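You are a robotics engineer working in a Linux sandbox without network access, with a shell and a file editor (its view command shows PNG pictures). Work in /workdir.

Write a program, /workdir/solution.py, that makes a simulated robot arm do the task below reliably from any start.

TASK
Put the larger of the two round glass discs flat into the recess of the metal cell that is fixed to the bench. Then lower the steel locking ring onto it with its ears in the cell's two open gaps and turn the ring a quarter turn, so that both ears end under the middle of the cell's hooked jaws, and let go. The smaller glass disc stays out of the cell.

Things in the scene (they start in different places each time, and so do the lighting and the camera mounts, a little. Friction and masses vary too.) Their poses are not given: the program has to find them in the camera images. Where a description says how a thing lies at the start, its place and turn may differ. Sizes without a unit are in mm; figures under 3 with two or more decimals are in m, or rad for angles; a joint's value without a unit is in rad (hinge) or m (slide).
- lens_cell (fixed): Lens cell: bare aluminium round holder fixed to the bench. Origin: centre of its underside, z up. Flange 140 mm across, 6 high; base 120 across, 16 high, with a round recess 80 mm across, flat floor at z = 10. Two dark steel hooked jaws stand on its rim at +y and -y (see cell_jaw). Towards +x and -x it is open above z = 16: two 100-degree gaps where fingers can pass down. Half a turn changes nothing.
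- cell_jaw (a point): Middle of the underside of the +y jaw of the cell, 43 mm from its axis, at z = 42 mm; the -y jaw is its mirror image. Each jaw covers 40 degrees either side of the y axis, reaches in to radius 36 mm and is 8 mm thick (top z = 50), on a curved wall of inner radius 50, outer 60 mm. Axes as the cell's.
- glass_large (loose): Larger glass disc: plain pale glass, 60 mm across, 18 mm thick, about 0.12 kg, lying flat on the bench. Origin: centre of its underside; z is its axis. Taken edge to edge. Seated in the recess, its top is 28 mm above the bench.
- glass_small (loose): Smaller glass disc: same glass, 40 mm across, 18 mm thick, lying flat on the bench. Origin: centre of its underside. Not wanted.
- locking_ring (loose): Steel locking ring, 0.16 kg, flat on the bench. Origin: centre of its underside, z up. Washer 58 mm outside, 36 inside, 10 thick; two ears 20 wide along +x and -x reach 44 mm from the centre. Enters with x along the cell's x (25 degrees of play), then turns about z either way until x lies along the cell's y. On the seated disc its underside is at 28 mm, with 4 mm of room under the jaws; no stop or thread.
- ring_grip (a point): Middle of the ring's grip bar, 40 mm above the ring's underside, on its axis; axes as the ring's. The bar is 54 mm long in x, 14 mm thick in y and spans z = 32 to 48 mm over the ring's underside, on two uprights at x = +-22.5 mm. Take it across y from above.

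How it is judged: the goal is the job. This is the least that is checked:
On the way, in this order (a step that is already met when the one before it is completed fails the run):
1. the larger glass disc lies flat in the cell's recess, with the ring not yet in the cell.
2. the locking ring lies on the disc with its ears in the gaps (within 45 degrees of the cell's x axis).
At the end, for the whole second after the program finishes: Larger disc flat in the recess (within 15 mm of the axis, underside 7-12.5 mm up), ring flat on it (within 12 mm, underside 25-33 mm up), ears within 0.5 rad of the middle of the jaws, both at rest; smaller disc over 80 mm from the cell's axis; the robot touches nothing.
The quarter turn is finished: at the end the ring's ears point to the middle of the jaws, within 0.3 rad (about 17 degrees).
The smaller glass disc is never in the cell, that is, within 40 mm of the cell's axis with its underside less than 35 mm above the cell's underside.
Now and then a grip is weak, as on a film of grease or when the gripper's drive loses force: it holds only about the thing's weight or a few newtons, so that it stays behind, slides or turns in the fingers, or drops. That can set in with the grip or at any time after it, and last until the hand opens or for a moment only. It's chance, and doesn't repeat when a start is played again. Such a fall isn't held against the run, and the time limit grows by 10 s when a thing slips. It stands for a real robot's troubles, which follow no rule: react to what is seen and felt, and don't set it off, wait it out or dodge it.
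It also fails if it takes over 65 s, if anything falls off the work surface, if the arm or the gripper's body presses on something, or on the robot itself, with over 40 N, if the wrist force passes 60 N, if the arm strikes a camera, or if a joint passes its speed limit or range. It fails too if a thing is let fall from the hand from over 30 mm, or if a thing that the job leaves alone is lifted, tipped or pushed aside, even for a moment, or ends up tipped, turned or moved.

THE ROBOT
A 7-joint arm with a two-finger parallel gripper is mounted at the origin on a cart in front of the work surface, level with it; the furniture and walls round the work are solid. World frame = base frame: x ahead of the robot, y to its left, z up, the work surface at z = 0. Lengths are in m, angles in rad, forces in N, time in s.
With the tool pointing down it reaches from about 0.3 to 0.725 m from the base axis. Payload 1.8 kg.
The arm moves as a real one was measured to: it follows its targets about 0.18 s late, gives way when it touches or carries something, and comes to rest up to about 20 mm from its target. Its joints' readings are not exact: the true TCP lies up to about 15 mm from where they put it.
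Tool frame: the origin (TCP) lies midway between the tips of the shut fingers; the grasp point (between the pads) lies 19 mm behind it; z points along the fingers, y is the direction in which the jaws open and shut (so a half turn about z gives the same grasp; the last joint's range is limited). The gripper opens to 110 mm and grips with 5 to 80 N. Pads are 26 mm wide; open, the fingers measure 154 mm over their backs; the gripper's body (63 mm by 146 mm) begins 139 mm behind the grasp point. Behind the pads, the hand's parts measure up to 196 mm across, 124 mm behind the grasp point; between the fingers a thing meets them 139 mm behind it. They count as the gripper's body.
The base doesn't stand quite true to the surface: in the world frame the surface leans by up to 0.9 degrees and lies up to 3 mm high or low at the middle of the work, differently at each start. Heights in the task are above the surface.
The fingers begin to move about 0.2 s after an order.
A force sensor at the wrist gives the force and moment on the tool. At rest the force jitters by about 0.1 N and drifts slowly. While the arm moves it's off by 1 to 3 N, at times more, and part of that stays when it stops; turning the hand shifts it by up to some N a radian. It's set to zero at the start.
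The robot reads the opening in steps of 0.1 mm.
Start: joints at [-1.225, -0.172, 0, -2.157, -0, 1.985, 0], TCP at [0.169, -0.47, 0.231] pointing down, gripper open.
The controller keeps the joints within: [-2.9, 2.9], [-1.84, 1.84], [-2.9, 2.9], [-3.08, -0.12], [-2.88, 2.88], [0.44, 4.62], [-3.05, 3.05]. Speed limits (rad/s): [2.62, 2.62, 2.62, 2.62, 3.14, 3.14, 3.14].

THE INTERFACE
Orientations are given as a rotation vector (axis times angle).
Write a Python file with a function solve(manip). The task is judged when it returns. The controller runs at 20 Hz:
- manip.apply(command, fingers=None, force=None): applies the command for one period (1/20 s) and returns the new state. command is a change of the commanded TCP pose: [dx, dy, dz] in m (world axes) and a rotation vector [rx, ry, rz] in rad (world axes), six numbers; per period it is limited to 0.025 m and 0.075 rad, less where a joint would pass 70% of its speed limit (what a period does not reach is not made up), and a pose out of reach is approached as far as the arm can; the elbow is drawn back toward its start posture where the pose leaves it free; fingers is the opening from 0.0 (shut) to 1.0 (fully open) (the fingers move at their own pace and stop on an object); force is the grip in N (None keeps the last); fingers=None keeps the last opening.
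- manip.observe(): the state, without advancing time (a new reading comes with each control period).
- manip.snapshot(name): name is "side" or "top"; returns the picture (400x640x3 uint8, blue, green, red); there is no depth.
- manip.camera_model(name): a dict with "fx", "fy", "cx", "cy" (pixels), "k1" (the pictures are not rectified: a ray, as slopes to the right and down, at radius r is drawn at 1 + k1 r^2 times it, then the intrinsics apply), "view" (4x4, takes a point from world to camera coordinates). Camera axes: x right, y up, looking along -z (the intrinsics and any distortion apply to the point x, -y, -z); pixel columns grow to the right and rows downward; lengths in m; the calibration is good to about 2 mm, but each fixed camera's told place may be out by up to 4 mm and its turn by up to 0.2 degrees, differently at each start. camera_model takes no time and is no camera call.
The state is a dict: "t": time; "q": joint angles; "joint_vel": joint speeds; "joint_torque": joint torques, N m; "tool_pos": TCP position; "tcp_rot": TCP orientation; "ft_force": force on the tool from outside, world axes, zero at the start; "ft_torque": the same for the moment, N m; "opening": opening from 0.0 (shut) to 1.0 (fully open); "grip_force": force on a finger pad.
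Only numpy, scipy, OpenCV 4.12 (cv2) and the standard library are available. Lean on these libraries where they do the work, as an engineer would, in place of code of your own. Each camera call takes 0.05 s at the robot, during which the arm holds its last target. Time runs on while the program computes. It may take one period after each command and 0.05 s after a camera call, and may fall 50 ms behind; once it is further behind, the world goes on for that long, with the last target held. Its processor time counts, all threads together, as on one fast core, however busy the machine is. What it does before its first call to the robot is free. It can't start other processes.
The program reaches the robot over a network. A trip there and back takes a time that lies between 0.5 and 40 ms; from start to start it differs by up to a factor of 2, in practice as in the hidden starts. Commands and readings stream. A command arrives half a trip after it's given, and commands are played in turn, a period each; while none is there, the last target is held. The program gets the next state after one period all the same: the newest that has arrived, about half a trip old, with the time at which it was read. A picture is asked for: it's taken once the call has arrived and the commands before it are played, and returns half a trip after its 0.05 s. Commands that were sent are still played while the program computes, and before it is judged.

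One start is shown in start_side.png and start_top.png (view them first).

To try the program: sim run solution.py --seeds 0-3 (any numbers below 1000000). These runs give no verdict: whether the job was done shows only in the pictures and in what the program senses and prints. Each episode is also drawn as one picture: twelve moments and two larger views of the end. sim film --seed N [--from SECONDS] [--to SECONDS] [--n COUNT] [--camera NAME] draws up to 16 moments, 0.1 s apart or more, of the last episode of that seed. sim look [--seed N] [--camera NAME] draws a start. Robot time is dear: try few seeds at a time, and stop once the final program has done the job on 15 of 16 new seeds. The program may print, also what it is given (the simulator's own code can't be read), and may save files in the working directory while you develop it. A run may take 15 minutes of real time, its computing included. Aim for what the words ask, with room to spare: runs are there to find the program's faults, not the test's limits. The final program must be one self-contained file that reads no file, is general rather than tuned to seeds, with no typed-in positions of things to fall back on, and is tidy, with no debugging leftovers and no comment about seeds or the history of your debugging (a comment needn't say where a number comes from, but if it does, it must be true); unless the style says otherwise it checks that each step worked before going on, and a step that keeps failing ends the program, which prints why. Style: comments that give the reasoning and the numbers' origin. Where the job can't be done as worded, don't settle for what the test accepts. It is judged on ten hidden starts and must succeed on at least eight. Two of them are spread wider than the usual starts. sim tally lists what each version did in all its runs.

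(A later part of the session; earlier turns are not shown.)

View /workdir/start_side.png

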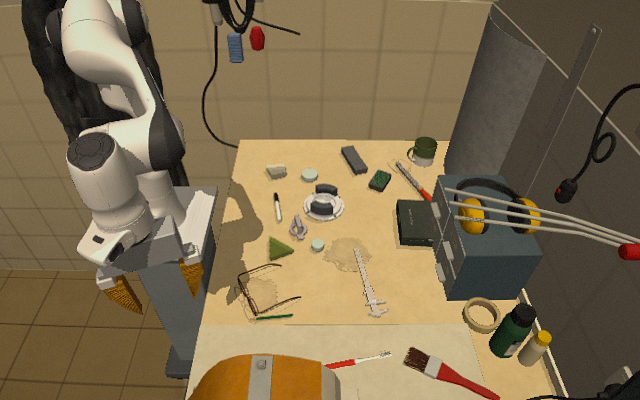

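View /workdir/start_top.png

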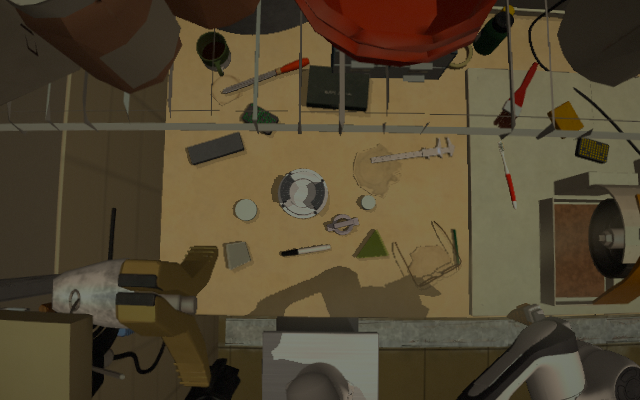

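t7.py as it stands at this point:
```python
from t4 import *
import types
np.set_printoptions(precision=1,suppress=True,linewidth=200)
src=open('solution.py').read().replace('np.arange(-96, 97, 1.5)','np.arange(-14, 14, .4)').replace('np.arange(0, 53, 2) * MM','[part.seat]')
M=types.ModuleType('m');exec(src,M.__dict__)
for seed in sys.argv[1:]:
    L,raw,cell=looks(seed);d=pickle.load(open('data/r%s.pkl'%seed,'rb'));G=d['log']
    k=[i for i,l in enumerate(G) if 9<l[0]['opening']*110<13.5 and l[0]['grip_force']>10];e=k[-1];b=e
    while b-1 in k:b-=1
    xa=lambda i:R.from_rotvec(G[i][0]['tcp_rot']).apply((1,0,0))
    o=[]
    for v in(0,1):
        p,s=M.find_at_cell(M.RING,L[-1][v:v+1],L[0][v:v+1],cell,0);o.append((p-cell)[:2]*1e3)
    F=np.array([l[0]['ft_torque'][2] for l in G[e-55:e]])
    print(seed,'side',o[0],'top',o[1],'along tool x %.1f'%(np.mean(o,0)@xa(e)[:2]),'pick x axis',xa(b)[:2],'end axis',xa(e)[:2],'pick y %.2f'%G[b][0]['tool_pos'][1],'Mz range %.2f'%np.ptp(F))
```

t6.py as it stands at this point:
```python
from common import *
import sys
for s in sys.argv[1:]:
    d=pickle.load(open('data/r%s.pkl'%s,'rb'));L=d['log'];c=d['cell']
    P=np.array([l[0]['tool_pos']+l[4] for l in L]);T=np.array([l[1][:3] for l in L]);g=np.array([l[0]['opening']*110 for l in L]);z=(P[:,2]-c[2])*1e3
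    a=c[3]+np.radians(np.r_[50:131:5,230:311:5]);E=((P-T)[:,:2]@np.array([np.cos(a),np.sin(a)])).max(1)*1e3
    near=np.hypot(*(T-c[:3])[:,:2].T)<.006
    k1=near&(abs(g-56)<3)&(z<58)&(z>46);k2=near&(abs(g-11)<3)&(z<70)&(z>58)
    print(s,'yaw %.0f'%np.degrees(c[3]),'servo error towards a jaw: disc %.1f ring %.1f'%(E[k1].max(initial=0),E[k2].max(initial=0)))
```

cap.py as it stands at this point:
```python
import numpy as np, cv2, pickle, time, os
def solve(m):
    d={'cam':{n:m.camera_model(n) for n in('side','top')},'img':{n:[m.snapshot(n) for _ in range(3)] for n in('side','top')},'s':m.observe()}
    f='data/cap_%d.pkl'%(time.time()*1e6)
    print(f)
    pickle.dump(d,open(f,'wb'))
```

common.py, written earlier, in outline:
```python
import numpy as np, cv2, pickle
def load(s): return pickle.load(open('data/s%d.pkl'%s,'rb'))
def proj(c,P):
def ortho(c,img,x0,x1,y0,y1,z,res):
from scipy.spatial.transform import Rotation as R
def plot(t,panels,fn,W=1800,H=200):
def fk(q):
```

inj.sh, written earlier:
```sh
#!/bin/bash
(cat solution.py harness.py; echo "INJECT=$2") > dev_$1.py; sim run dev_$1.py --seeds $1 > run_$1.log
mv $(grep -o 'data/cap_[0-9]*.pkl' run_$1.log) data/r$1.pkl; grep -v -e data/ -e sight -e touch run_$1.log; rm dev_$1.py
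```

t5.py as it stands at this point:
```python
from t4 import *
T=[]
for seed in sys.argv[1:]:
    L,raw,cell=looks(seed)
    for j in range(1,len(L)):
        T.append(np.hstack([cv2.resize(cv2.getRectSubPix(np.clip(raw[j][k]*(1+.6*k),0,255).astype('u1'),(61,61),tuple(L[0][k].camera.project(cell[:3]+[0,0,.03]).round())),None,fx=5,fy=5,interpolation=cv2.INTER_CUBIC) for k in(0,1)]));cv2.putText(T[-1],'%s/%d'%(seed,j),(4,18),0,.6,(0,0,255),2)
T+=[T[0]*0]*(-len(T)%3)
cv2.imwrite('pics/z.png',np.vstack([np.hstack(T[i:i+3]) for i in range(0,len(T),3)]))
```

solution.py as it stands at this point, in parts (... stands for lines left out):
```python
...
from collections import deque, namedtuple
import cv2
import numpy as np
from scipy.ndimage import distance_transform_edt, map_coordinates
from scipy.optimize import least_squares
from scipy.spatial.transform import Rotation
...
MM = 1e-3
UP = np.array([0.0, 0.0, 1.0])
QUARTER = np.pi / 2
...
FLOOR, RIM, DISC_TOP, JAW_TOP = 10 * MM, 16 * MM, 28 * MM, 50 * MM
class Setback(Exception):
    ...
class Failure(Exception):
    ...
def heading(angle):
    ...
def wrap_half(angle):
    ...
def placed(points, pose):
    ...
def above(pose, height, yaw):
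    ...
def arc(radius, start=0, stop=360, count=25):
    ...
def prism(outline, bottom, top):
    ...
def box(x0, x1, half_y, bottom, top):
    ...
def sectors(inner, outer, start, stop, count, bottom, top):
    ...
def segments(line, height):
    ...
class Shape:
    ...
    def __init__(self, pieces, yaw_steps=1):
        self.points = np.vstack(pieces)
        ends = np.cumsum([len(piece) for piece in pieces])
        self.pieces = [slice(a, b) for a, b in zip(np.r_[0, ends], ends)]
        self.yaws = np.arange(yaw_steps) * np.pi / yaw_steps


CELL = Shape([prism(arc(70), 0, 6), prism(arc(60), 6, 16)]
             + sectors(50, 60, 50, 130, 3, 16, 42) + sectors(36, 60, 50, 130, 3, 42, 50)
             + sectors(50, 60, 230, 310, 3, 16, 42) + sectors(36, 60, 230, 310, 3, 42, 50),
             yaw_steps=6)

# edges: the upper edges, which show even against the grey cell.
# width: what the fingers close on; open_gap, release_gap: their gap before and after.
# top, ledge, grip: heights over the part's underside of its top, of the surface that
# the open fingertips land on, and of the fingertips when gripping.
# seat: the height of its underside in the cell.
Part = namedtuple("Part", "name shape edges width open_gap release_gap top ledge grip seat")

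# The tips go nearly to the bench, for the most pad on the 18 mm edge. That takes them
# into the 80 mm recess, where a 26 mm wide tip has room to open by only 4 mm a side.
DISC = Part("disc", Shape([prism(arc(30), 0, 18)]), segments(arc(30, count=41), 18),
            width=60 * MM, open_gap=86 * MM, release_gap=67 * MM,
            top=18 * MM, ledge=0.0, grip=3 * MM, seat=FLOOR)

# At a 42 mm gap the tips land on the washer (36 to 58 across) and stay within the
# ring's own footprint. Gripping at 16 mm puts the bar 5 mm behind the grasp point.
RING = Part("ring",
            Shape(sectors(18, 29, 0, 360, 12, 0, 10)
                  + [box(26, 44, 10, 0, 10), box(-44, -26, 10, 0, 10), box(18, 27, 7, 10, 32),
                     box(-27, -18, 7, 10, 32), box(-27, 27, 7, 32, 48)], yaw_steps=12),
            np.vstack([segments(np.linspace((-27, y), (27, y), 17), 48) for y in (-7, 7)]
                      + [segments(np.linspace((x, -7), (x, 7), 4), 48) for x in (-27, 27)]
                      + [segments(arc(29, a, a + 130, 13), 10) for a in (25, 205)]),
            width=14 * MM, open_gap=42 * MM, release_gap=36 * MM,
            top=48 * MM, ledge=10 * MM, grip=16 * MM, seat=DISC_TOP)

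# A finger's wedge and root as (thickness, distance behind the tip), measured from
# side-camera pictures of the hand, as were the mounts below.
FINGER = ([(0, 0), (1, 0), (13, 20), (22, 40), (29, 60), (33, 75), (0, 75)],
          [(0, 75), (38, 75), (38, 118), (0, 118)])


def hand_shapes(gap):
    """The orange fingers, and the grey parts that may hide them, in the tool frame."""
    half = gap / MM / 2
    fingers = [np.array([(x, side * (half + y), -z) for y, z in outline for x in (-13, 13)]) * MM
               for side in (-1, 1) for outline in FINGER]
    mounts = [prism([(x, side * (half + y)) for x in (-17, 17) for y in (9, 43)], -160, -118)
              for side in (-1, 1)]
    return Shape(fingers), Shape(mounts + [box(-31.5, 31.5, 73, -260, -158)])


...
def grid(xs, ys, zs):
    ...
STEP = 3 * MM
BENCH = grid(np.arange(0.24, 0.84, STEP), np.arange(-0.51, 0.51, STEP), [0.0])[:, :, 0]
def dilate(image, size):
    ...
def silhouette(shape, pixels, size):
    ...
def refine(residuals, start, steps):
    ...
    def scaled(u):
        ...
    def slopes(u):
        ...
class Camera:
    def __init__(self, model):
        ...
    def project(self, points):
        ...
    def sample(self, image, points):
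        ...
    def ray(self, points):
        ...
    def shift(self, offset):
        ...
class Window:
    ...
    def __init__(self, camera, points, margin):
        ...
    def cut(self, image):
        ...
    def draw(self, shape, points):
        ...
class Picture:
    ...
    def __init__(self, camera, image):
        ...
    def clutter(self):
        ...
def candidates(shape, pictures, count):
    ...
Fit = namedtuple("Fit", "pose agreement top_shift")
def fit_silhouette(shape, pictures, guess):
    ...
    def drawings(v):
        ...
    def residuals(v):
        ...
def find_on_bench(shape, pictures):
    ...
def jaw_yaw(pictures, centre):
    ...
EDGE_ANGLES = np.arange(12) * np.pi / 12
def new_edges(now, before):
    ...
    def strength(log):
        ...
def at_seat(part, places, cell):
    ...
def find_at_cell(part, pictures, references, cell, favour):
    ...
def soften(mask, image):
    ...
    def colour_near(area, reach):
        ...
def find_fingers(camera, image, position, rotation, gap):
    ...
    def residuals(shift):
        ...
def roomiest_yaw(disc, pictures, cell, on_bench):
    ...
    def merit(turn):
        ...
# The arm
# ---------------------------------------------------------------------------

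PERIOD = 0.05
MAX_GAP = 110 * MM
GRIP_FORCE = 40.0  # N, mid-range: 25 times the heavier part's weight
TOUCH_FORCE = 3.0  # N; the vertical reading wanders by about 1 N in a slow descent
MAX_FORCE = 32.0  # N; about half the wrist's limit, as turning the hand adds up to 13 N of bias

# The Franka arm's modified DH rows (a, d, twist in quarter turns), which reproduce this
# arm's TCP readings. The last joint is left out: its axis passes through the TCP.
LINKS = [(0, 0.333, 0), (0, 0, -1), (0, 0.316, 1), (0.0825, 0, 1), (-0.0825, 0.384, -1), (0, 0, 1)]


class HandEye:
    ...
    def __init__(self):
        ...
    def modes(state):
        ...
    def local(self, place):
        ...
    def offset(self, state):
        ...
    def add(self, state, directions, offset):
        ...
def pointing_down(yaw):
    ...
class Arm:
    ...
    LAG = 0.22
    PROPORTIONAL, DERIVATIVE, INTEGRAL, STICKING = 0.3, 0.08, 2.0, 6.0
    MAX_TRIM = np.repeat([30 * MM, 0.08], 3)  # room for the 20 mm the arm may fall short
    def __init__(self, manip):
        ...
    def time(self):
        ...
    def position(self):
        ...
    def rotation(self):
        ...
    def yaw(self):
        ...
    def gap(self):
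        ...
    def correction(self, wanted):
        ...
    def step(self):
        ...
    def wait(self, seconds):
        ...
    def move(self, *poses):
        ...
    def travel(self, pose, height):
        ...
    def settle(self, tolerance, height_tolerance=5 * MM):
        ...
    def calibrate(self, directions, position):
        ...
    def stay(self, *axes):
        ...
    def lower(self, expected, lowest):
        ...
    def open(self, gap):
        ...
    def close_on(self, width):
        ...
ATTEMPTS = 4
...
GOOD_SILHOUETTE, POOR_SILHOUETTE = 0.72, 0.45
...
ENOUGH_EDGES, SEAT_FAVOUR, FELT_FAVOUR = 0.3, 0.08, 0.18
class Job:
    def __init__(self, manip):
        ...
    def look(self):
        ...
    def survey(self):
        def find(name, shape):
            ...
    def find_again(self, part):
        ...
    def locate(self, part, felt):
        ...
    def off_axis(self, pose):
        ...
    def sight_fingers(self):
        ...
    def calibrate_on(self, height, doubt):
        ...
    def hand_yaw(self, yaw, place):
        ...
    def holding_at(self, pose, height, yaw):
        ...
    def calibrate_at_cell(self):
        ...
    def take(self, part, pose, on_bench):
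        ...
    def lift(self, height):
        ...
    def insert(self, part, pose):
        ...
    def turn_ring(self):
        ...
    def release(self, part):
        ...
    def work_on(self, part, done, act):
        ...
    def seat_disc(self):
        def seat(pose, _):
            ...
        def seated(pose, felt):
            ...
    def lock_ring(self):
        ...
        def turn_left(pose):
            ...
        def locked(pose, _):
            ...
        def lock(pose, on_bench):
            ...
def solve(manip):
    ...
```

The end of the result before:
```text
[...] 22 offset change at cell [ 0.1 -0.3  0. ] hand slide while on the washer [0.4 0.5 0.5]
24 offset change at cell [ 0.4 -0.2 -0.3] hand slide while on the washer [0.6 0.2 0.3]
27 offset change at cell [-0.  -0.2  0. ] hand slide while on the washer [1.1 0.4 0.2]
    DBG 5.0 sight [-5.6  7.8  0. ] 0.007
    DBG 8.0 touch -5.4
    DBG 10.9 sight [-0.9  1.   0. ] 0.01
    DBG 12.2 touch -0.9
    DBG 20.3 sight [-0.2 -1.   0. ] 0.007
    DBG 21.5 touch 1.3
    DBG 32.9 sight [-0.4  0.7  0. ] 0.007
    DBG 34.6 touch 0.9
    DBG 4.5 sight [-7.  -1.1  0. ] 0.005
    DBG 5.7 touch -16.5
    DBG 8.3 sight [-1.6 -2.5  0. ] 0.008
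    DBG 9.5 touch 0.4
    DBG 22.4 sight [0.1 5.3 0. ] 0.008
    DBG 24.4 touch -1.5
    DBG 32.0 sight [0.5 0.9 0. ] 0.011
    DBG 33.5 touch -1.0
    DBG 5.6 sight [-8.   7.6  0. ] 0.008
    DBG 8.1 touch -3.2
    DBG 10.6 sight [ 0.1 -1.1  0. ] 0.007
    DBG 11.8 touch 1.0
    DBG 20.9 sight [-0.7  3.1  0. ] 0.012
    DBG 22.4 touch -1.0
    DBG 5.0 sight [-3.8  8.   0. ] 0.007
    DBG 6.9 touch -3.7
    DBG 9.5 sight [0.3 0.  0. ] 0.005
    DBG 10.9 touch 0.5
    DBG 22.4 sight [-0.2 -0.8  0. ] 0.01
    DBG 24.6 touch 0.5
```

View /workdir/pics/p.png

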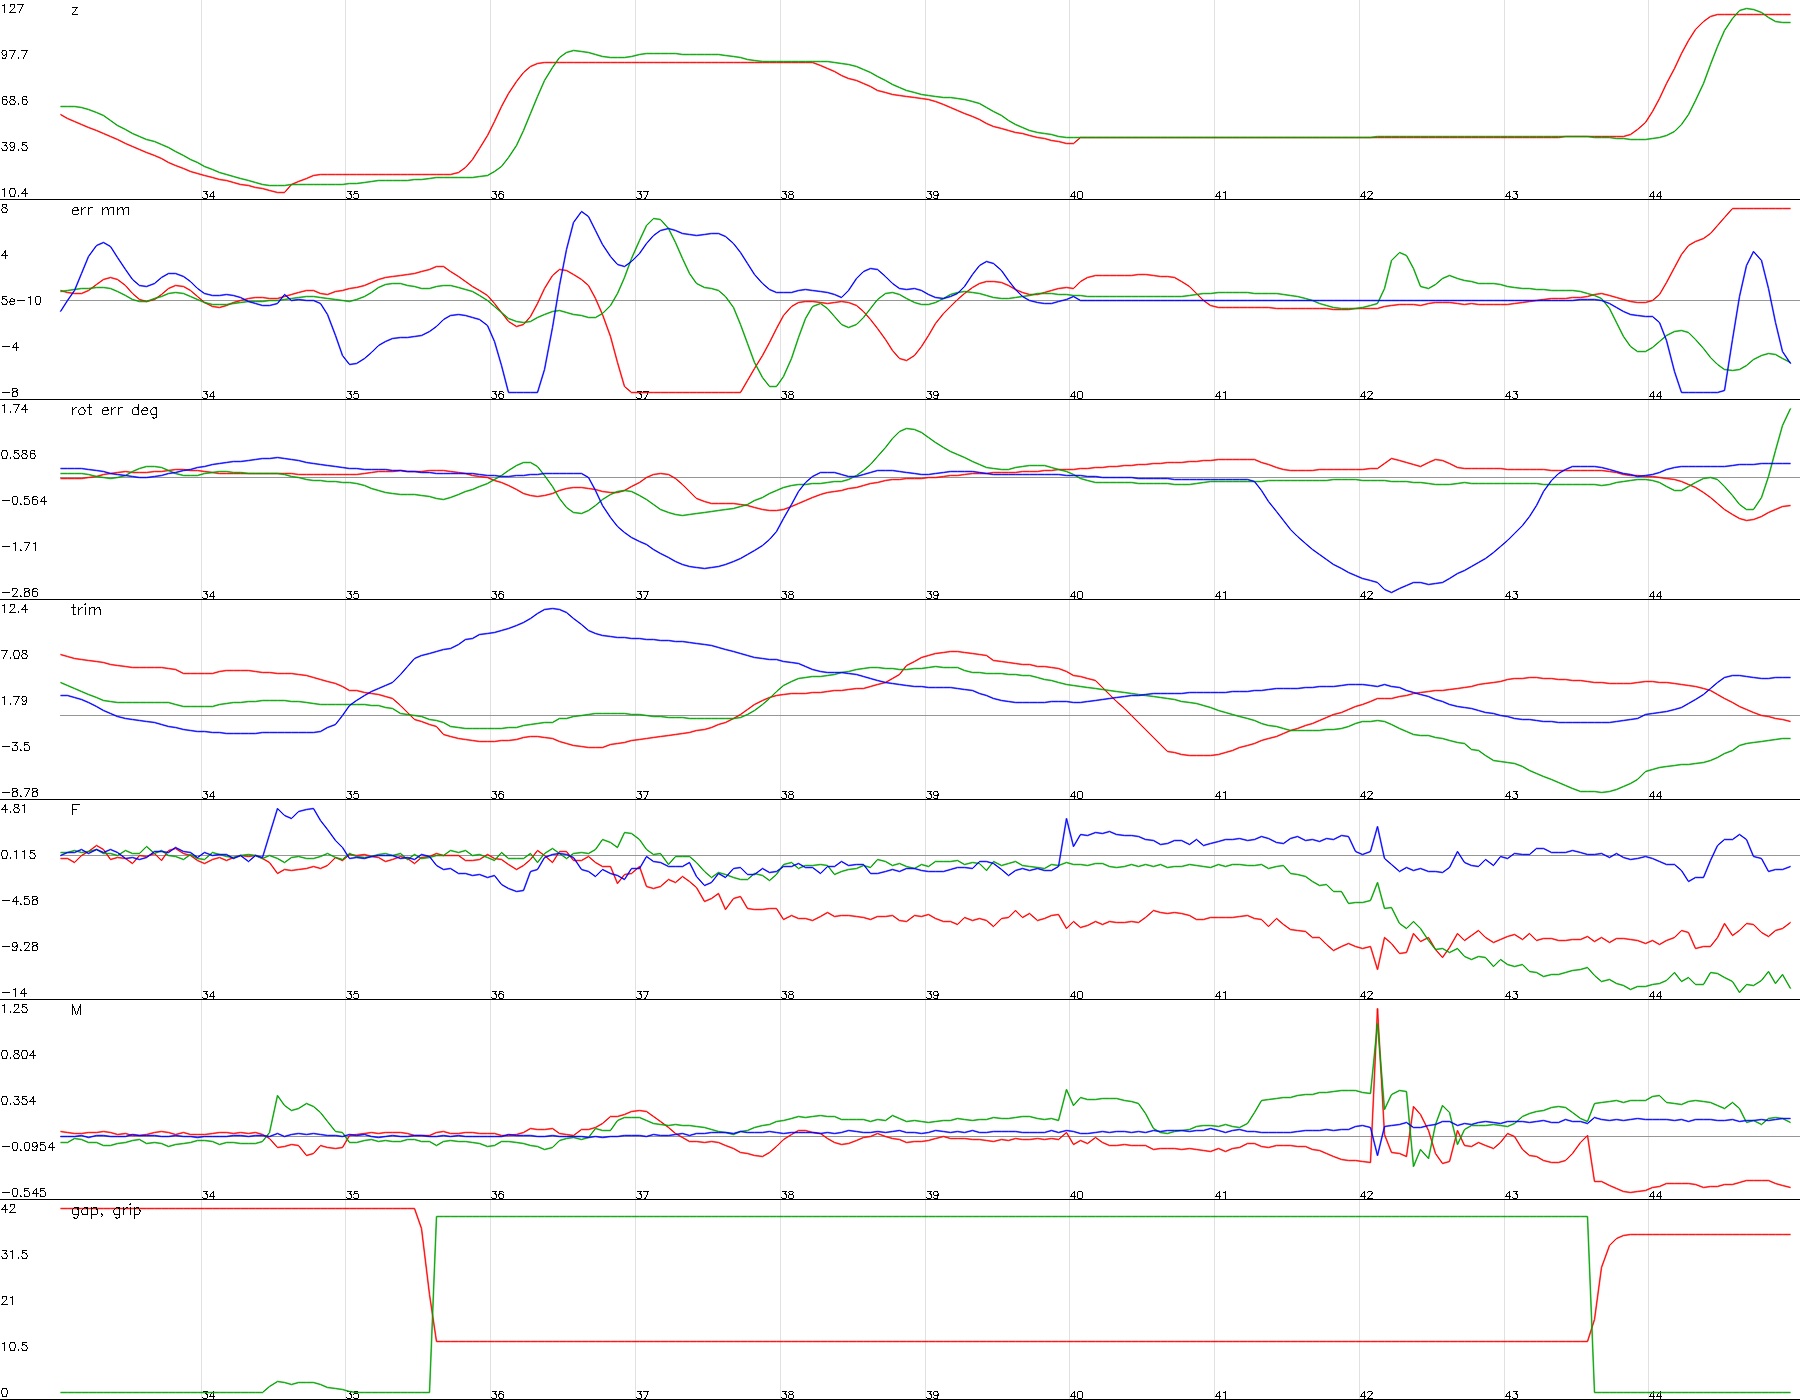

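```bash
cd /workdir; python3 - <<'E'
s=open('solution.py').read()
def rep(a,b):
    global s
    assert s.count(a)==1,a
    s=s.replace(a,b)
rep('''(38, 118), (0, 118)])
''','''(38, 118), (0, 118)])
# How far the seen tip lies behind the point that touches, fitted to where rings ended up.
TIP_SETBACK = 1.6
''')
rep('''    fingers = [np.array([(x, side * (half + y), -z) for y, z in outline for x in (-13, 13)]) * MM
''','''    fingers = [np.array([(x, side * (half + y), -z - TIP_INSET)
                         for y, z in outline for x in (-13, 13)]) * MM
''')
s=s.replace('TIP_SETBACK','TIP_INSET')
rep("MAX_FORCE = 32.0  # N; about half the wrist's limit, as turning the hand adds up to 13 N of bias","MAX_FORCE = 35.0  # N; clear of both the 60 N limit and the 16 N of bias seen on turning the hand")
open('solution.py','w').write(s)
E
for s in 0 11 24; do ./inj.sh $s "[]" | grep -v DBG; done; python3 t7.py 0 11 24; python3 t6.py 0 11 24
sed -i 's/range(3)/range(2)/' cap.py; sim run cap.py --seeds 30-69 > cap.log; python3 - <<'E'
import re,os
for s,f in re.findall(r'seed (\d+):.*?(data/cap_\d+.pkl)',open('cap.log').read(),re.S): os.rename(f,'data/s%s.pkl'%s)
from common import *
import solution as S
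T=[];A=[]
for s in range(70):
    d=load(s);P=[S.Picture(S.Camera(d['cam'][n]),np.mean(d['img'][n][:2],0)) for n in('side','top')];r=[];row=[]
    for sh in(S.CELL,S.DISC.shape,S.RING.shape):
        F=sorted([S.fit_silhouette(sh,P,g) for g in S.candidates(sh,P,4)],key=lambda f:-f.agreement);r.append(F[0].pose)
        row+=[F[0].agreement,max([f.agreement for f in F if np.linalg.norm((f.pose-F[0].pose)[:2])>.02])]
        if sh is S.CELL:P[1].camera.shift((F[0].top_shift,0,0));y0=r[0][3];r[0][3]=S.jaw_yaw(P,r[0][:3])
    A.append(row+[np.degrees(S.wrap_half(y0-r[0][3])),(r[1][2]-r[0][2])*1e3,(r[2][2]-r[0][2])*1e3,np.degrees(r[0][3]),*[np.hypot(*p[:2]) for p in r]])
    y=S.roomiest_yaw(r[1],P,r[0],True);c=r[1]
    o=cv2.convertScaleAbs(P[1].camera.sample(d['img']['top'][0],c[:3]+S.grid(np.arange(90,-90,-1)*1.2e-3,np.arange(90,-90,-1)*1.2e-3,[.01])[:,:,0]),alpha=1.5)
    for sg in(1,-1):
        q=S.placed(np.array([(-13,43*sg,0),(13,43*sg,0),(13,58*sg,0),(-13,58*sg,0)]),np.r_[0,0,0,y]);cv2.polylines(o,[(90-q[:,1::-1]/1.2).astype('i4')],True,(0,0,255))
    cv2.putText(o,str(s),(3,14),0,.5,(255,0,0));T.append(o)
np.set_printoptions(precision=2,suppress=True,linewidth=200);A=np.array(A);print(A.min(0),A.argmin(0),A.max(0),A.argmax(0),sep='\n')
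cv2.imwrite('pics/z.png',np.vstack([np.hstack(T[i:i+10]) for i in range(0,70,10)]))
E
```

View /workdir/pics/z.png

```text
seed 0: ran (37.27 s, 1.06 s of it while the program computed)
  peaks (forces smoothed over 0.04 s; joint_speed as a share of its limit): {'wrist_N': 6.46, 'joint_speed': 0.51}
  printed:
    20.5 s, disc: seen 1 mm from the cell's axis, 12 mm up.
    35.3 s, ring: seen 3 mm from the cell's axis, 32 mm up.
    Done: the ears are seen 0 degrees from the middle of the jaws.
seed 0 drawn, picture: /workdir/pics/film_54_0.png
1 run
seed 11: ran (37.3 s, 1.01 s of it while the program computed)
  peaks (forces smoothed over 0.04 s; joint_speed as a share of its limit): {'wrist_N': 5.89, 'joint_speed': 0.45}
  printed:
    19.9 s, disc: seen 3 mm from the cell's axis, 8 mm up.
    35.4 s, ring: seen 1 mm from the cell's axis, 26 mm up.
    Done: the ears are seen 0 degrees from the middle of the jaws.
seed 11 drawn, picture: /workdir/pics/film_55_11.png
1 run
seed 24: ran (37.32 s, 1.01 s of it while the program computed)
  peaks (forces smoothed over 0.04 s; joint_speed as a share of its limit): {'wrist_N': 9.13, 'joint_speed': 0.56}
  printed:
    18.6 s, disc: seen 3 mm from the cell's axis, 16 mm up.
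    35.5 s, ring: seen 1 mm from the cell's axis, 28 mm up.
    Done: the ears are seen 5 degrees from the middle of the jaws.
seed 24 drawn, picture: /workdir/pics/film_56_24.png
1 run
0 side [-1.2 -2. ] top [ 0.  -1.2] along tool x -1.7 pick x axis [ 0.4 -0.9] end axis [0.4 0.9] pick y 0.18 Mz range 0.15
11 side [-0.8 -2. ] top [-1.2 -2.8] along tool x -2.6 pick x axis [-0.6 -0.8] end axis [0.4 0.9] pick y -0.16 Mz range 0.04
24 side [ 0.  -0.8] top [-2.  -0.8] along tool x 0.8 pick x axis [0.7 0.7] end axis [-0. -1.] pick y 0.24 Mz range 0.11
0 yaw -26 servo error towards a jaw: disc 2.9 ring 3.3
11 yaw -26 servo error towards a jaw: disc 0.9 ring 2.1
24 yaw -2 servo error towards a jaw: disc 3.1 ring 4.0
Traceback (most recent call last):
  File "<stdin>", line 10, in <module>
ValueError: max() iterable argument is empty
```

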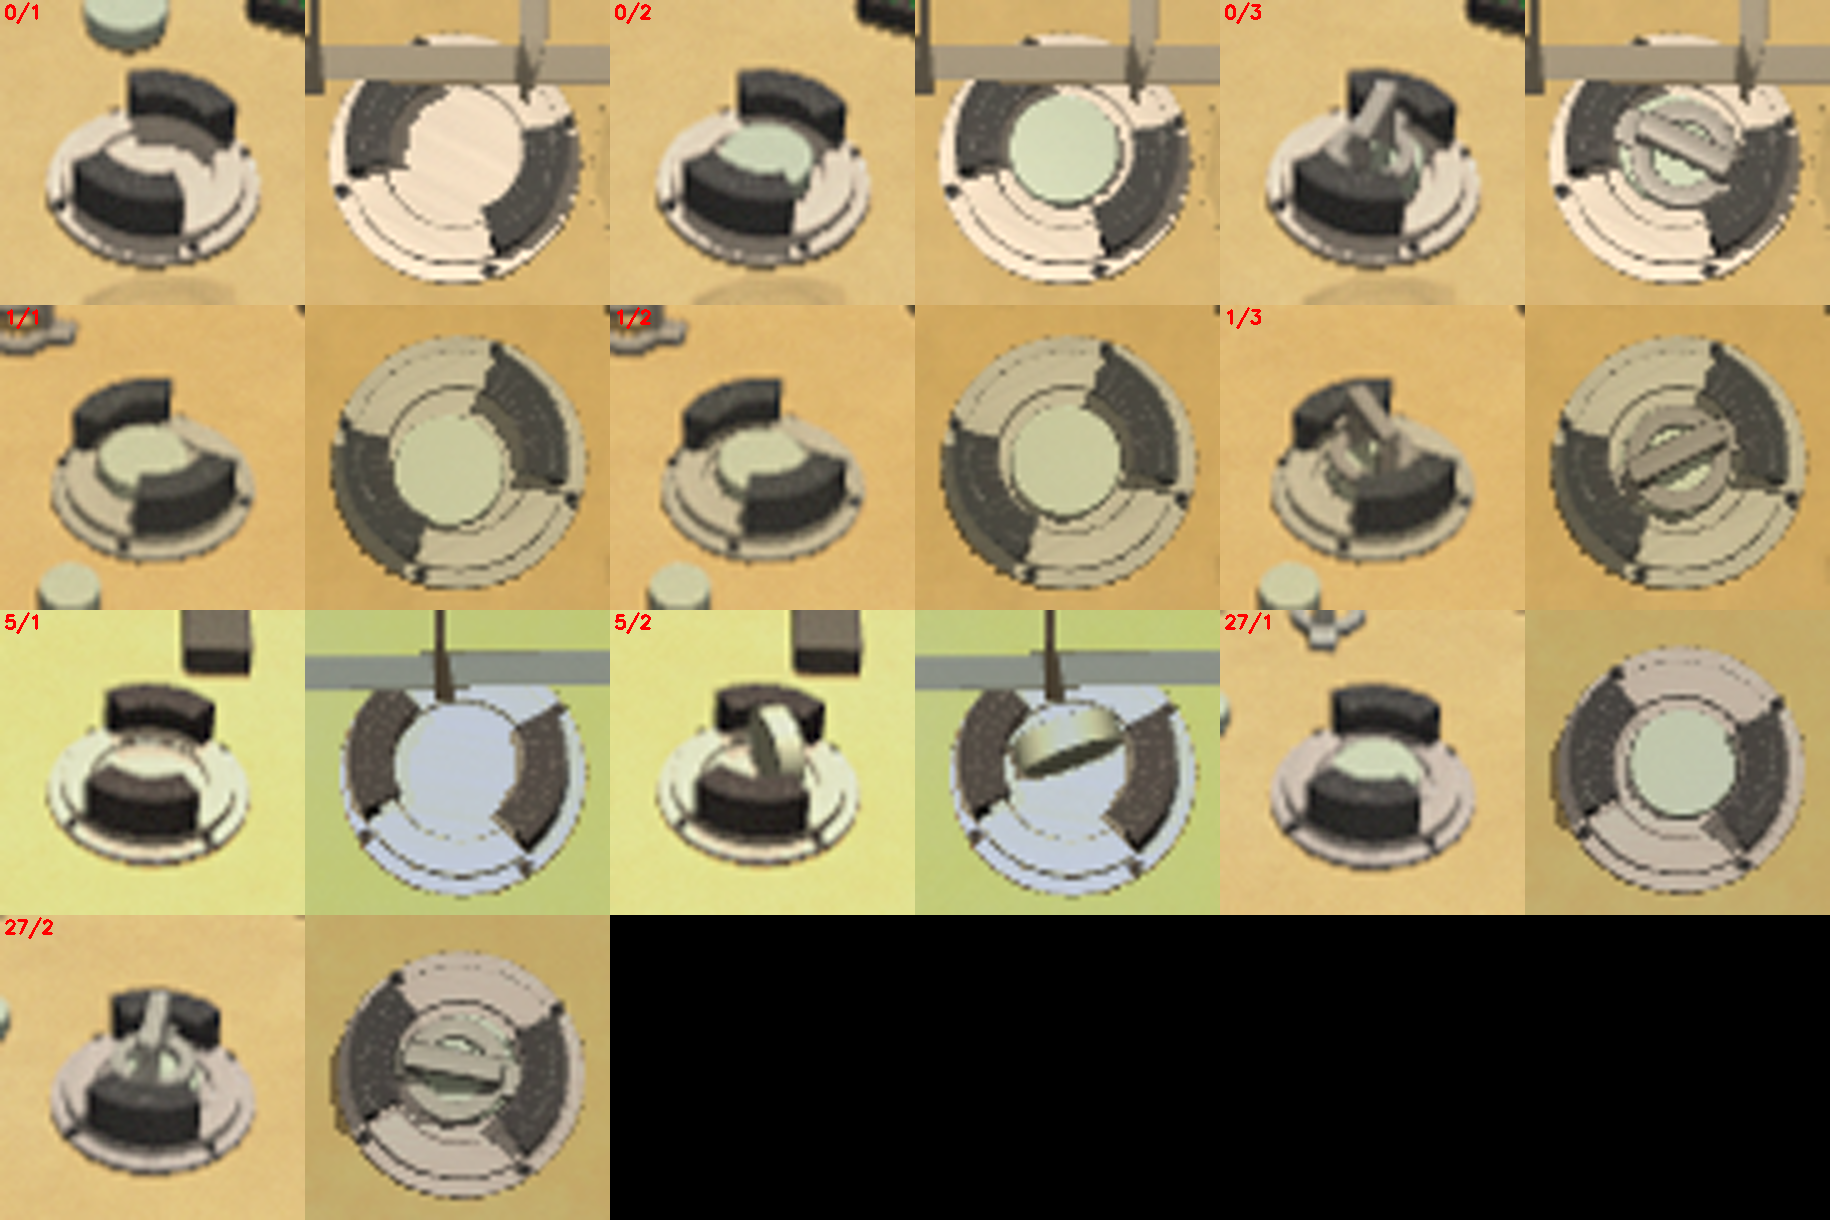

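```bash
cd /workdir; cat > t9.py <<'E'
from common import *
import solution as S
T=[];A=[]
for s in range(70):
    d=load(s);P=[S.Picture(S.Camera(d['cam'][n]),np.mean(d['img'][n][:2],0)) for n in('side','top')];r=[];row=[]
    for sh in(S.CELL,S.DISC.shape,S.RING.shape):
        F=sorted([S.fit_silhouette(sh,P,g) for g in S.candidates(sh,P,4)],key=lambda f:-f.agreement);r.append(F[0].pose)
        row+=[F[0].agreement,max([0]+[f.agreement for f in F if np.linalg.norm((f.pose-F[0].pose)[:2])>.02])]
        if sh is S.CELL:P[1].camera.shift((F[0].top_shift,0,0));y0=r[0][3];r[0][3]=S.jaw_yaw(P,r[0][:3])
    A.append(row+[np.degrees(S.wrap_half(y0-r[0][3])),(r[1][2]-r[0][2])*1e3,(r[2][2]-r[0][2])*1e3,np.degrees(r[0][3]),r[0][2]*1e3,*[np.hypot(*p[:2]) for p in r]])
    y=S.roomiest_yaw(r[1],P,r[0],True);c=r[1]
    o=cv2.convertScaleAbs(P[1].camera.sample(d['img']['top'][0],c[:3]+S.grid(np.arange(90,-90,-1)*1.2e-3,np.arange(90,-90,-1)*1.2e-3,[.01])[:,:,0]),alpha=1.5)
    for sg in(1,-1):
        q=S.placed(np.array([(-13,43*sg,0),(13,43*sg,0),(13,58*sg,0),(-13,58*sg,0)]),np.r_[0,0,0,y]);cv2.polylines(o,[(90-q[:,1::-1]/1.2).astype('i4')],True,(0,0,255))
    cv2.putText(o,str(s),(3,14),0,.5,(255,0,0));T.append(o)
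np.set_printoptions(precision=2,suppress=True,linewidth=200);A=np.array(A);print(A.min(0),A.argmin(0),A.max(0),A.argmax(0),sep='\n')
cv2.imwrite('pics/z.png',np.vstack([np.hstack(T[i:i+10]) for i in range(0,70,10)]))
E
python3 t9.py
```

View /workdir/pics/z.png

```bash
cd /workdir; sed -n '/^# The job/,$p' solution.py
```

```text
[  0.85   0.     0.85   0.53   0.81   0.5  -18.58  -6.4   -3.48 -27.   -12.55   0.5    0.42   0.42]
[49 22 34 13 34 67 13 37 62 52 24 54 14 67]
[ 0.98  0.46  0.97  0.69  0.92  0.63  4.44  3.91  5.21 28.   10.65  0.68  0.71  0.72]
[28 15 68 46 56 36 61  5 58 44 46 57 60 43]
```

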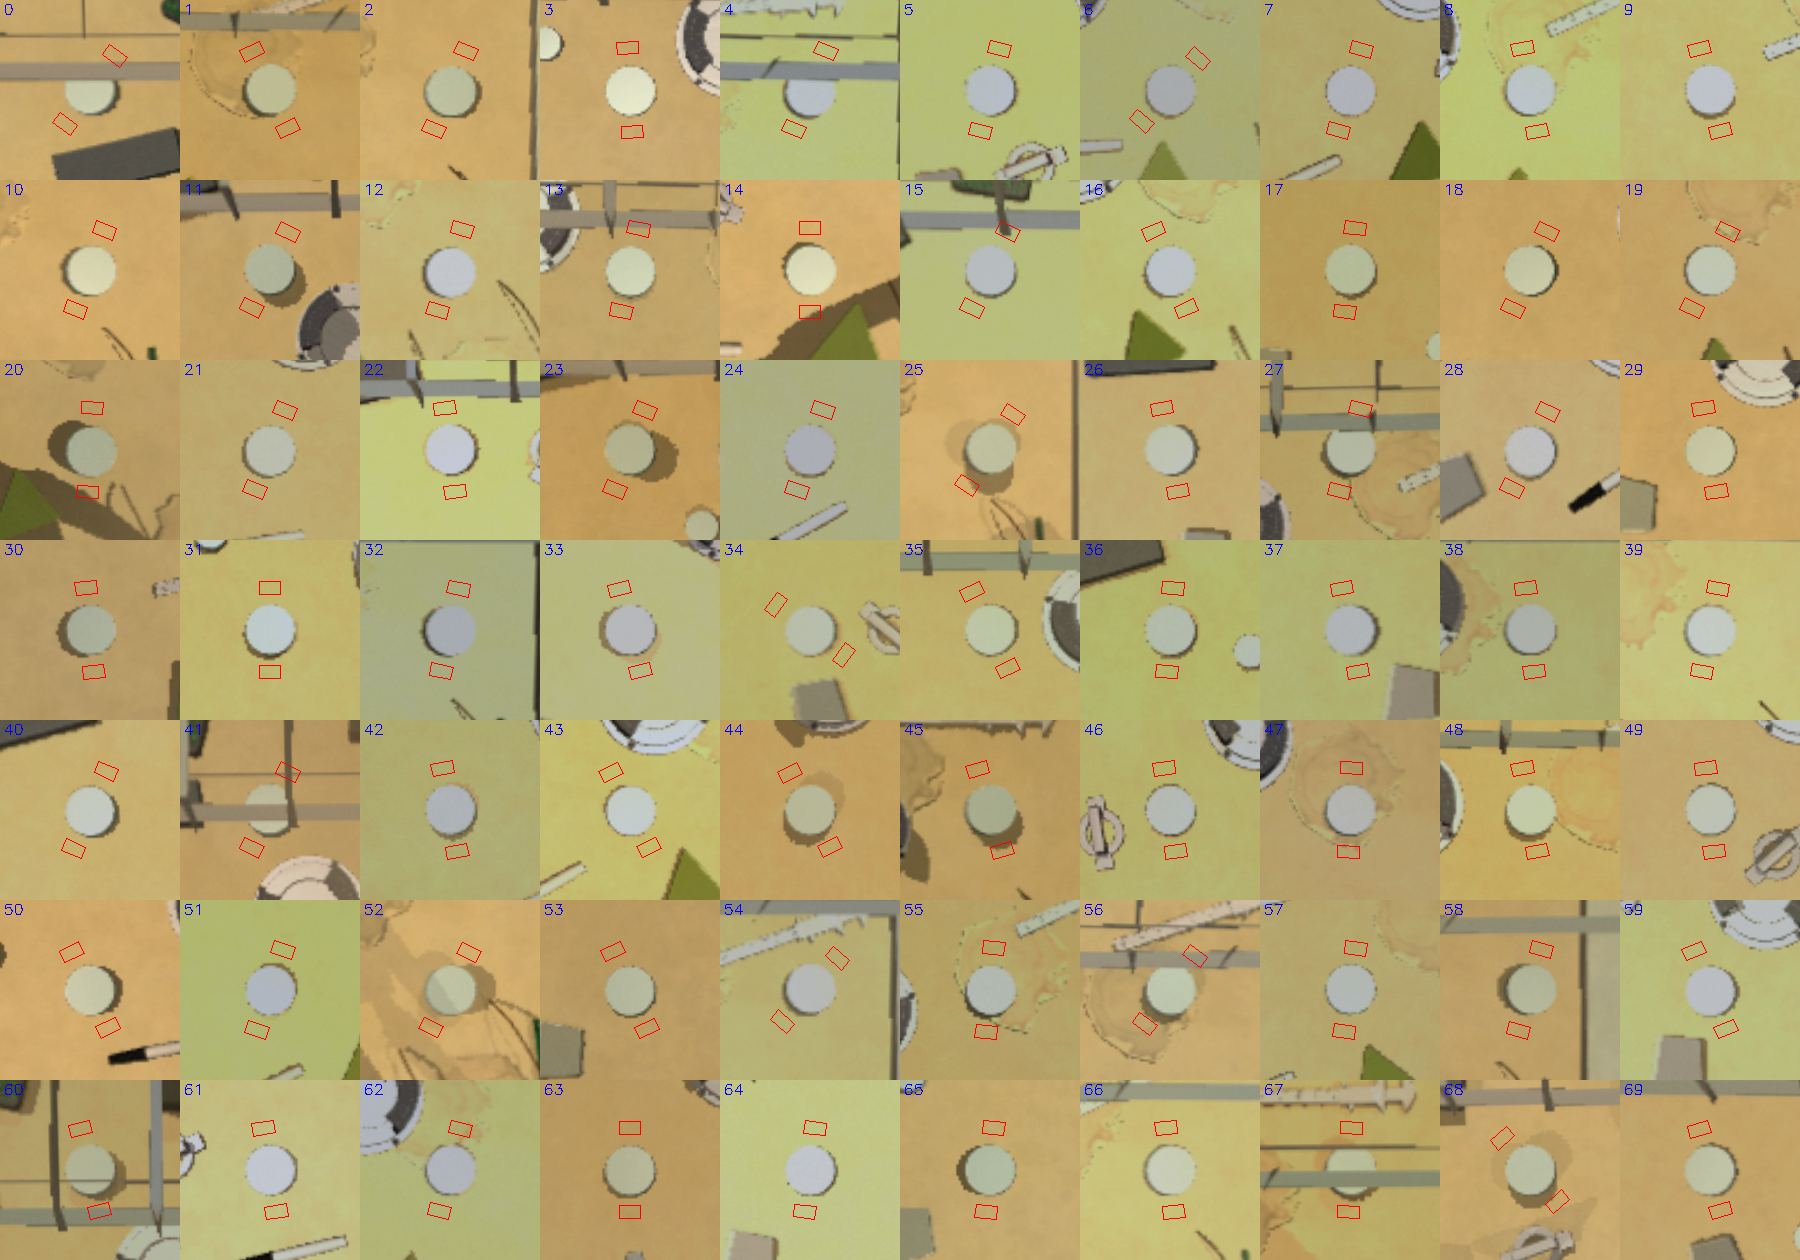

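```text
# The job
# ---------------------------------------------------------------------------

ATTEMPTS = 4
# In 30 starts the right thing's silhouette agreed by 0.75 or more, a wrong one's by 0.66
# at most. The lower bar is for when there is nothing else that it could be.
GOOD_SILHOUETTE, POOR_SILHOUETTE = 0.72, 0.45
# A part in the cell showed 0.4 to 0.7 of its edges, but only 0.25 with the rack right
# over it, and shadows gave up to 0.27 somewhere in the search. So the seat is favoured
# as the likeliest place, the more so if the part was felt to land there.
ENOUGH_EDGES, SEAT_FAVOUR, FELT_FAVOUR = 0.3, 0.08, 0.18


class Job:
    def __init__(self, manip):
        self.manip = manip
        self.cameras = {name: Camera(manip.camera_model(name)) for name in ("side", "top")}
        self.arm = Arm(manip)
        self.pictures = self.references = self.look()
        self.cell = None
        self.homes = {}  # where each part lies in the reference pictures
        self.in_hand = 0.0  # how far along the pads the held part's axis is from the TCP
        self.grip_height = 0.0  # of the fingertips over the held part's underside
        self.empty_force = 0.0  # the vertical force reading before the part was taken

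    # ----- seeing and feeling -----

    def look(self):
        # Two frames each, to average some of the sensor noise away.
        return [Picture(camera, np.mean([self.manip.snapshot(name) for _ in range(2)], 0, np.float32))
                for name, camera in self.cameras.items()]

    def survey(self):
        def find(name, shape):
            fit = find_on_bench(shape, self.pictures)
            if fit.agreement < POOR_SILHOUETTE:
                raise Failure(f"the {name} is not to be seen on the bench")
            return fit

        fit = find("cell", CELL)
        self.cameras["top"].shift((fit.top_shift, 0, 0))
        self.cell = np.r_[fit.pose[:3], jaw_yaw(self.pictures, fit.pose[:3])]
        self.homes = {part.name: find(part.name, part.shape).pose for part in (DISC, RING)}

    def find_again(self, part):
        """Search the bench, leaving out every other grey thing of the reference pictures."""
        for picture, reference in zip(self.pictures, self.references):
            pixels = picture.camera.project(placed(part.shape.points, self.homes[part.name]))
            home = np.zeros(picture.grey.shape, np.uint8)
            cv2.fillConvexPoly(home, cv2.convexHull(np.rint(pixels).astype(np.int32)), 1)
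            picture.usable = np.float32(dilate(np.uint8(reference.grey > 0.5), 3) <= dilate(home, 7))
        return find_on_bench(part.shape, self.pictures)

    def locate(self, part, felt):
        """Draw the hand back and find the part: its pose, and whether it is flat on the bench."""
        arm = self.arm
        # At x = 0.31 the hand is at the near end of its reach and hides the work from
        # neither camera. The tips clear even a ring that has fallen on the jaws (98 mm).
        height = self.cell[2] + 0.12
        arm.travel(np.r_[0.31, arm.target[1], height, arm.target[3]], height)
        arm.wait(0.1)
        self.pictures = self.look()
        fit = self.find_again(part)
        # Flat is clear of the flange, and level with the cell but for the bench's lean,
        # which comes to 8 mm over half a metre.
        if fit.agreement > GOOD_SILHOUETTE:
            nearest = min(map(self.off_axis, placed(part.shape.points, fit.pose)))
            return fit.pose, abs(fit.pose[2] - self.cell[2]) < 8 * MM and nearest > 69 * MM
        pose, score = find_at_cell(part, self.pictures, self.references, self.cell,
                                   FELT_FAVOUR if felt else SEAT_FAVOUR)
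        print("DBG locate", part.name, fit.agreement.round(2), ((fit.pose - self.cell) * (1e3, 1e3, 1e3, 57.3)).round(1), ((pose - self.cell) * (1e3, 1e3, 1e3, 57.3)).round(1), score)
        if score > ENOUGH_EDGES:
            return pose, False
        if fit.agreement > POOR_SILHOUETTE:
            return fit.pose, False
        raise Failure(f"the {part.name} is not to be seen lying upright, in the cell or on the bench")

    def off_axis(self, pose):
        return np.hypot(*(pose[:2] - self.cell[:2]))

    def sight_fingers(self):
        """Correct the hand's position across the side camera's line of sight."""
        arm, camera = self.arm, self.cameras["side"]
        image = self.manip.snapshot("side")
        arm.state = self.manip.observe()
        shift, misfit = find_fingers(camera, image, arm.position, arm.rotation, arm.gap)
        print("DBG %.1f sight" % arm.time, (shift * 1e3).round(1), misfit.round(3))
        # Sound fits left a misfit of about 0.01; with a finger half missed it was 0.25.
        if not misfit < 0.07:
            return False
        arm.calibrate((np.eye(3) - np.outer(camera.ray(arm.position), UP))[:2], arm.position + shift)
        return True

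    def calibrate_on(self, height, doubt):
        """Sight the fingers, then touch a surface of known height below them."""
        arm = self.arm
        arm.settle(4 * MM)
        if not self.sight_fingers():
            # Try against another background, and with the light from another angle.
            back = arm.target.copy()
            arm.travel(back + (0, 0, 0.06, -0.5 * np.sign(back[3])), back[2] + 0.06)
            arm.settle(4 * MM)
            if not self.sight_fingers():
                raise Setback("the fingers can't be made out in the side camera")
            arm.travel(back, back[2])
        if np.hypot(*(arm.position - arm.target[:3])[:2]) > 5 * MM:
            arm.settle(4 * MM)
        if not arm.lower(height, height - doubt) or arm.position[2] > height + doubt:
            raise Setback("the fingertips did not land at the expected height")
        print("DBG %.1f touch %.1f" % (arm.time, (height - arm.position[2]) * 1e3))
        arm.calibrate(UP[None], height * UP)
        # Stay put while touching: the correction is made on the way up.
        arm.target[:3] = arm.position

    # ----- acting -----

    def hand_yaw(self, yaw, place):
        """The nearest yaw that gives this grasp and keeps the last joint within 2.7 rad."""
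        options = wrap_half(yaw) + np.pi * np.arange(-1, 2)
        options = options[np.abs(options - np.arctan2(place[1], place[0])) < 2.7]
        return options[np.abs(options - self.arm.target[3]).argmin()]

    def holding_at(self, pose, height, yaw):
        """The hand's pose that puts the held part's axis over a place."""
        return above(pose[:3] - self.in_hand * heading(yaw), height, yaw)

    def calibrate_at_cell(self):
        """Touch the rim through the gaps, which are wide enough for the uncorrected arm."""
        self.arm.open(96 * MM)  # the rim runs from 80 to 120 mm across
        hover = above(self.cell, 0.07, self.hand_yaw(self.cell[3] + QUARTER, self.cell))
        for _ in range(ATTEMPTS):
            try:
                self.arm.move(hover + (0, 0, 0.03, 0), hover)
                return self.calibrate_on(self.cell[2] + RIM, doubt=27 * MM)
            except Setback as setback:
                print(f"At the cell's rim: {setback}.")
        raise Failure("the hand could not be calibrated against the cell")

    def take(self, part, pose, on_bench):
        arm = self.arm
        yaw = roomiest_yaw(pose, self.pictures, self.cell, on_bench) if part is DISC else pose[3]
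        yaw = self.hand_yaw(yaw, pose)
        arm.open(part.open_gap)
        arm.travel(above(pose, part.top + 12 * MM, yaw), self.cell[2] + JAW_TOP + 30 * MM)
        grip = above(pose, part.grip, yaw)
        if on_bench:
            self.calibrate_on(pose[2] + part.ledge, doubt=12 * MM)
        else:
            # What it rests on is unknown, so a touch would teach nothing; it only stops us.
            arm.settle(2 * MM)
            if arm.lower(grip[2], grip[2] + MM):
                grip[2] = arm.position[2] + MM
                if grip[2] > pose[2] + part.top - 6 * MM:
                    raise Setback("the fingers were stopped above it")
        arm.move(grip)
        arm.settle(3 * MM, part.grip - part.ledge - 0.5 * MM)  # the tips just off the ledge will do
        self.empty_force = arm.free_force
        arm.close_on(part.width)
        # Closing centres the part across the pads; along them it stays where it was.
        self.in_hand = (pose[:3] - arm.position) @ heading(yaw)
        self.grip_height = arm.position[2] - pose[2]
        print("DBG %.1f grip" % arm.time, ((arm.position - pose[:3]) * 1e3).round(1), round(arm.gap * 1e3, 1), round(arm.state["grip_force"]))

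    def lift(self, height):
        """Raise the held part, but set it back if the grip is felt to be failing."""
        arm, ground = self.arm, self.arm.position[2]
        arm.move(np.r_[arm.target[:2], height, arm.target[3]])
        # A sound grip reads the full force; weak ones read 16 N or less.
        if arm.state["grip_force"] < 0.6 * GRIP_FORCE:
            arm.move(np.r_[arm.target[:2], ground + 25 * MM, arm.target[3]])
            arm.lower(ground, ground)
            raise Setback("the grip is too weak to carry it")

    def insert(self, part, pose):
        """Bring the part from its pose to the cell's axis and lower it to its seat.

        Returns how much too high the hand was when the part landed.
        """
        arm, cell = self.arm, self.cell
        seat = cell[2] + part.seat + self.grip_height
        if self.off_axis(pose) < 50 * MM and pose[2] < cell[2] + 38 * MM:
            # It fell in off centre, perhaps under a jaw, so it is brought in low.
            yaw, height = arm.target[3], max(arm.position[2], seat) + 2 * MM
            arm.travel(self.holding_at(cell, height - cell[2], yaw), height)
        else:
            # 25 mm over the jaws allows for the arm's sag and a part that has slid down.
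            height = cell[2] + JAW_TOP + self.grip_height + 25 * MM
            self.lift(height)
            # With the disc it is the fingers that go down the gaps; with the ring, its ears.
            yaw = self.hand_yaw(cell[3] + (QUARTER if part is DISC else 0), cell)
            arm.move(self.holding_at(cell, height - cell[2], yaw))
        # If it lands on a jaw, it can only be a little past the 6 mm of play.
        for aside in (0, 5 * MM, -5 * MM):
            if aside:
                clear = arm.position[2] + 6 * MM
                arm.travel(self.holding_at(cell[:3] + aside * heading(cell[3] + QUARTER),
                                           clear - cell[2], yaw), clear)
            arm.settle(2 * MM)
            if not arm.lower(seat, seat - 7 * MM):
                raise Setback("its seat was not felt, so the grip has given way")
            print("DBG %.1f seat" % arm.time, ((arm.position + self.in_hand * heading(yaw) - np.r_[cell[:2], seat]) * 1e3).round(1))
            early = arm.position[2] - seat
            # A part that meets a jaw tips in the fingers, so it is felt a few mm late.
            if early < 0.75 * (JAW_TOP - part.seat):
                break
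        return early

    def turn_ring(self):
        """Turn the held ring about the cell's axis until its ears are under the jaws.

        A light press keeps it down on the disc, which is what leaves the ears their
        4 mm of headroom.
        """
        arm = self.arm
        start, height = arm.target.copy(), arm.target[2] - self.cell[2]
        angle = self.hand_yaw(self.cell[3] + QUARTER, self.cell) - start[3]
        arm.press = self.empty_force + 1.0
        arm.move(self.holding_at(self.cell, height, start[3]))
        if np.hypot(*(arm.position - arm.target[:3])[:2]) > 2 * MM:
            arm.settle(1.5 * MM)
        idle = np.median(arm.wrenches, 0)[5]
        # About 2 s for the quarter turn, and then the arm's lag.
        for u in np.r_[np.linspace(0, 1, 8 + round(21 * abs(angle))), np.ones(7)]:
            arm.target = self.holding_at(self.cell, height, start[3] + angle * u * u * (3 - 2 * u))
            arm.step()
            # A free turn moved this reading by about 0.1 N m; 0.6 is 14 N on one ear.
            if abs(arm.wrenches[-1][5] - idle) > 0.6:
                arm.target[3] += wrap_half(arm.yaw - arm.target[3]) - 0.1 * np.sign(angle)
                arm.wait(0.4)
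                raise Setback("it jammed while turning")
        print("DBG %.1f turned" % arm.time, ((arm.position + self.in_hand * heading(arm.yaw) - self.cell[:3]) * 1e3).round(1))

    def release(self, part):
        arm = self.arm
        if arm.press is not None:
            arm.press = None
            arm.stay(2)
        arm.open(max(part.release_gap, arm.wanted_gap, min(arm.gap + 8 * MM, MAX_GAP)))
        arm.wait(0.4)

    def work_on(self, part, done, act):
        """Act on a part and look at the result, until it is seen to be done."""
        pose, on_bench = self.homes[part.name], True
        self.references = self.pictures
        for _ in range(ATTEMPTS):
            try:
                self.take(part, pose, on_bench)
                act(pose, on_bench)
                felt = True
            except Setback as setback:
                felt = False
                print(f"{self.arm.time:.1f} s, {part.name}: {setback}.")
            self.release(part)
            pose, on_bench = self.locate(part, felt)
            print(f"{self.arm.time:.1f} s, {part.name}: seen {self.off_axis(pose) / MM:.0f} mm from "
                  f"the cell's axis, {(pose[2] - self.cell[2]) / MM:.0f} mm up.")
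            if done(pose, felt):
                return pose
        raise Failure(f"the {part.name} is still not in place after {ATTEMPTS} attempts")

    def seat_disc(self):
        def seat(pose, _):
            # A disc that has slid or tipped in the fingers lands early and then lies down
            # by itself. From the jaws it would fall 40 mm, so there it is not let go.
            early = self.insert(DISC, pose)
            if early > 30 * MM:
                raise Failure("the disc does not pass between the jaws")
            if early > 4 * MM:
                raise Setback("it landed early, so it has shifted in the fingers")

        def seated(pose, felt):
            # A disc that fell in may be perched on the rim, which looks almost the same.
            # Unless it is well clear of the rim, it is taken and set down by hand.
            return at_seat(DISC, pose, self.cell) and (felt or self.off_axis(pose) < 6 * MM)

        self.work_on(DISC, seated, seat)

    def lock_ring(self):
        """Returns the angle seen between the ears and the middle of the jaws."""
        def turn_left(pose):
            return abs(wrap_half(pose[3] - self.cell[3] - QUARTER))

        def locked(pose, _):
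            return at_seat(RING, pose, self.cell) and turn_left(pose) < 0.2  # the task allows 0.3

        def lock(pose, on_bench):
            # A ring found on the disc only needs turning. One that wasn't taken from the
            # flat, or lands early, may be tipped by more than the ears' headroom, so it
            # is let go and taken afresh.
            if not at_seat(RING, pose, self.cell):
                early = self.insert(RING, pose)
                if abs(early) > 4 * MM or not on_bench:
                    raise Setback("it may be askew in the fingers, so it is set down before turning")
            self.turn_ring()

        # A dropped disc may have knocked the ring since the survey.
        fit = self.find_again(RING)
        moved = fit.pose - self.homes[RING.name]
        if fit.agreement > GOOD_SILHOUETTE and (np.hypot(*moved[:2]) > 3 * MM or abs(wrap_half(moved[3])) > 0.1):
            self.homes[RING.name] = fit.pose
        return turn_left(self.work_on(RING, locked, lock))


def solve(manip):
    job = Job(manip)
    try:
        job.survey()
        job.calibrate_at_cell()
        job.seat_disc()
        short = job.lock_ring()
    except Failure as failure:
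        print(f"Stopped: {failure}.")
    else:
        print(f"Done: the ears are seen {np.degrees(short):.0f} degrees from the middle of the jaws.")
```

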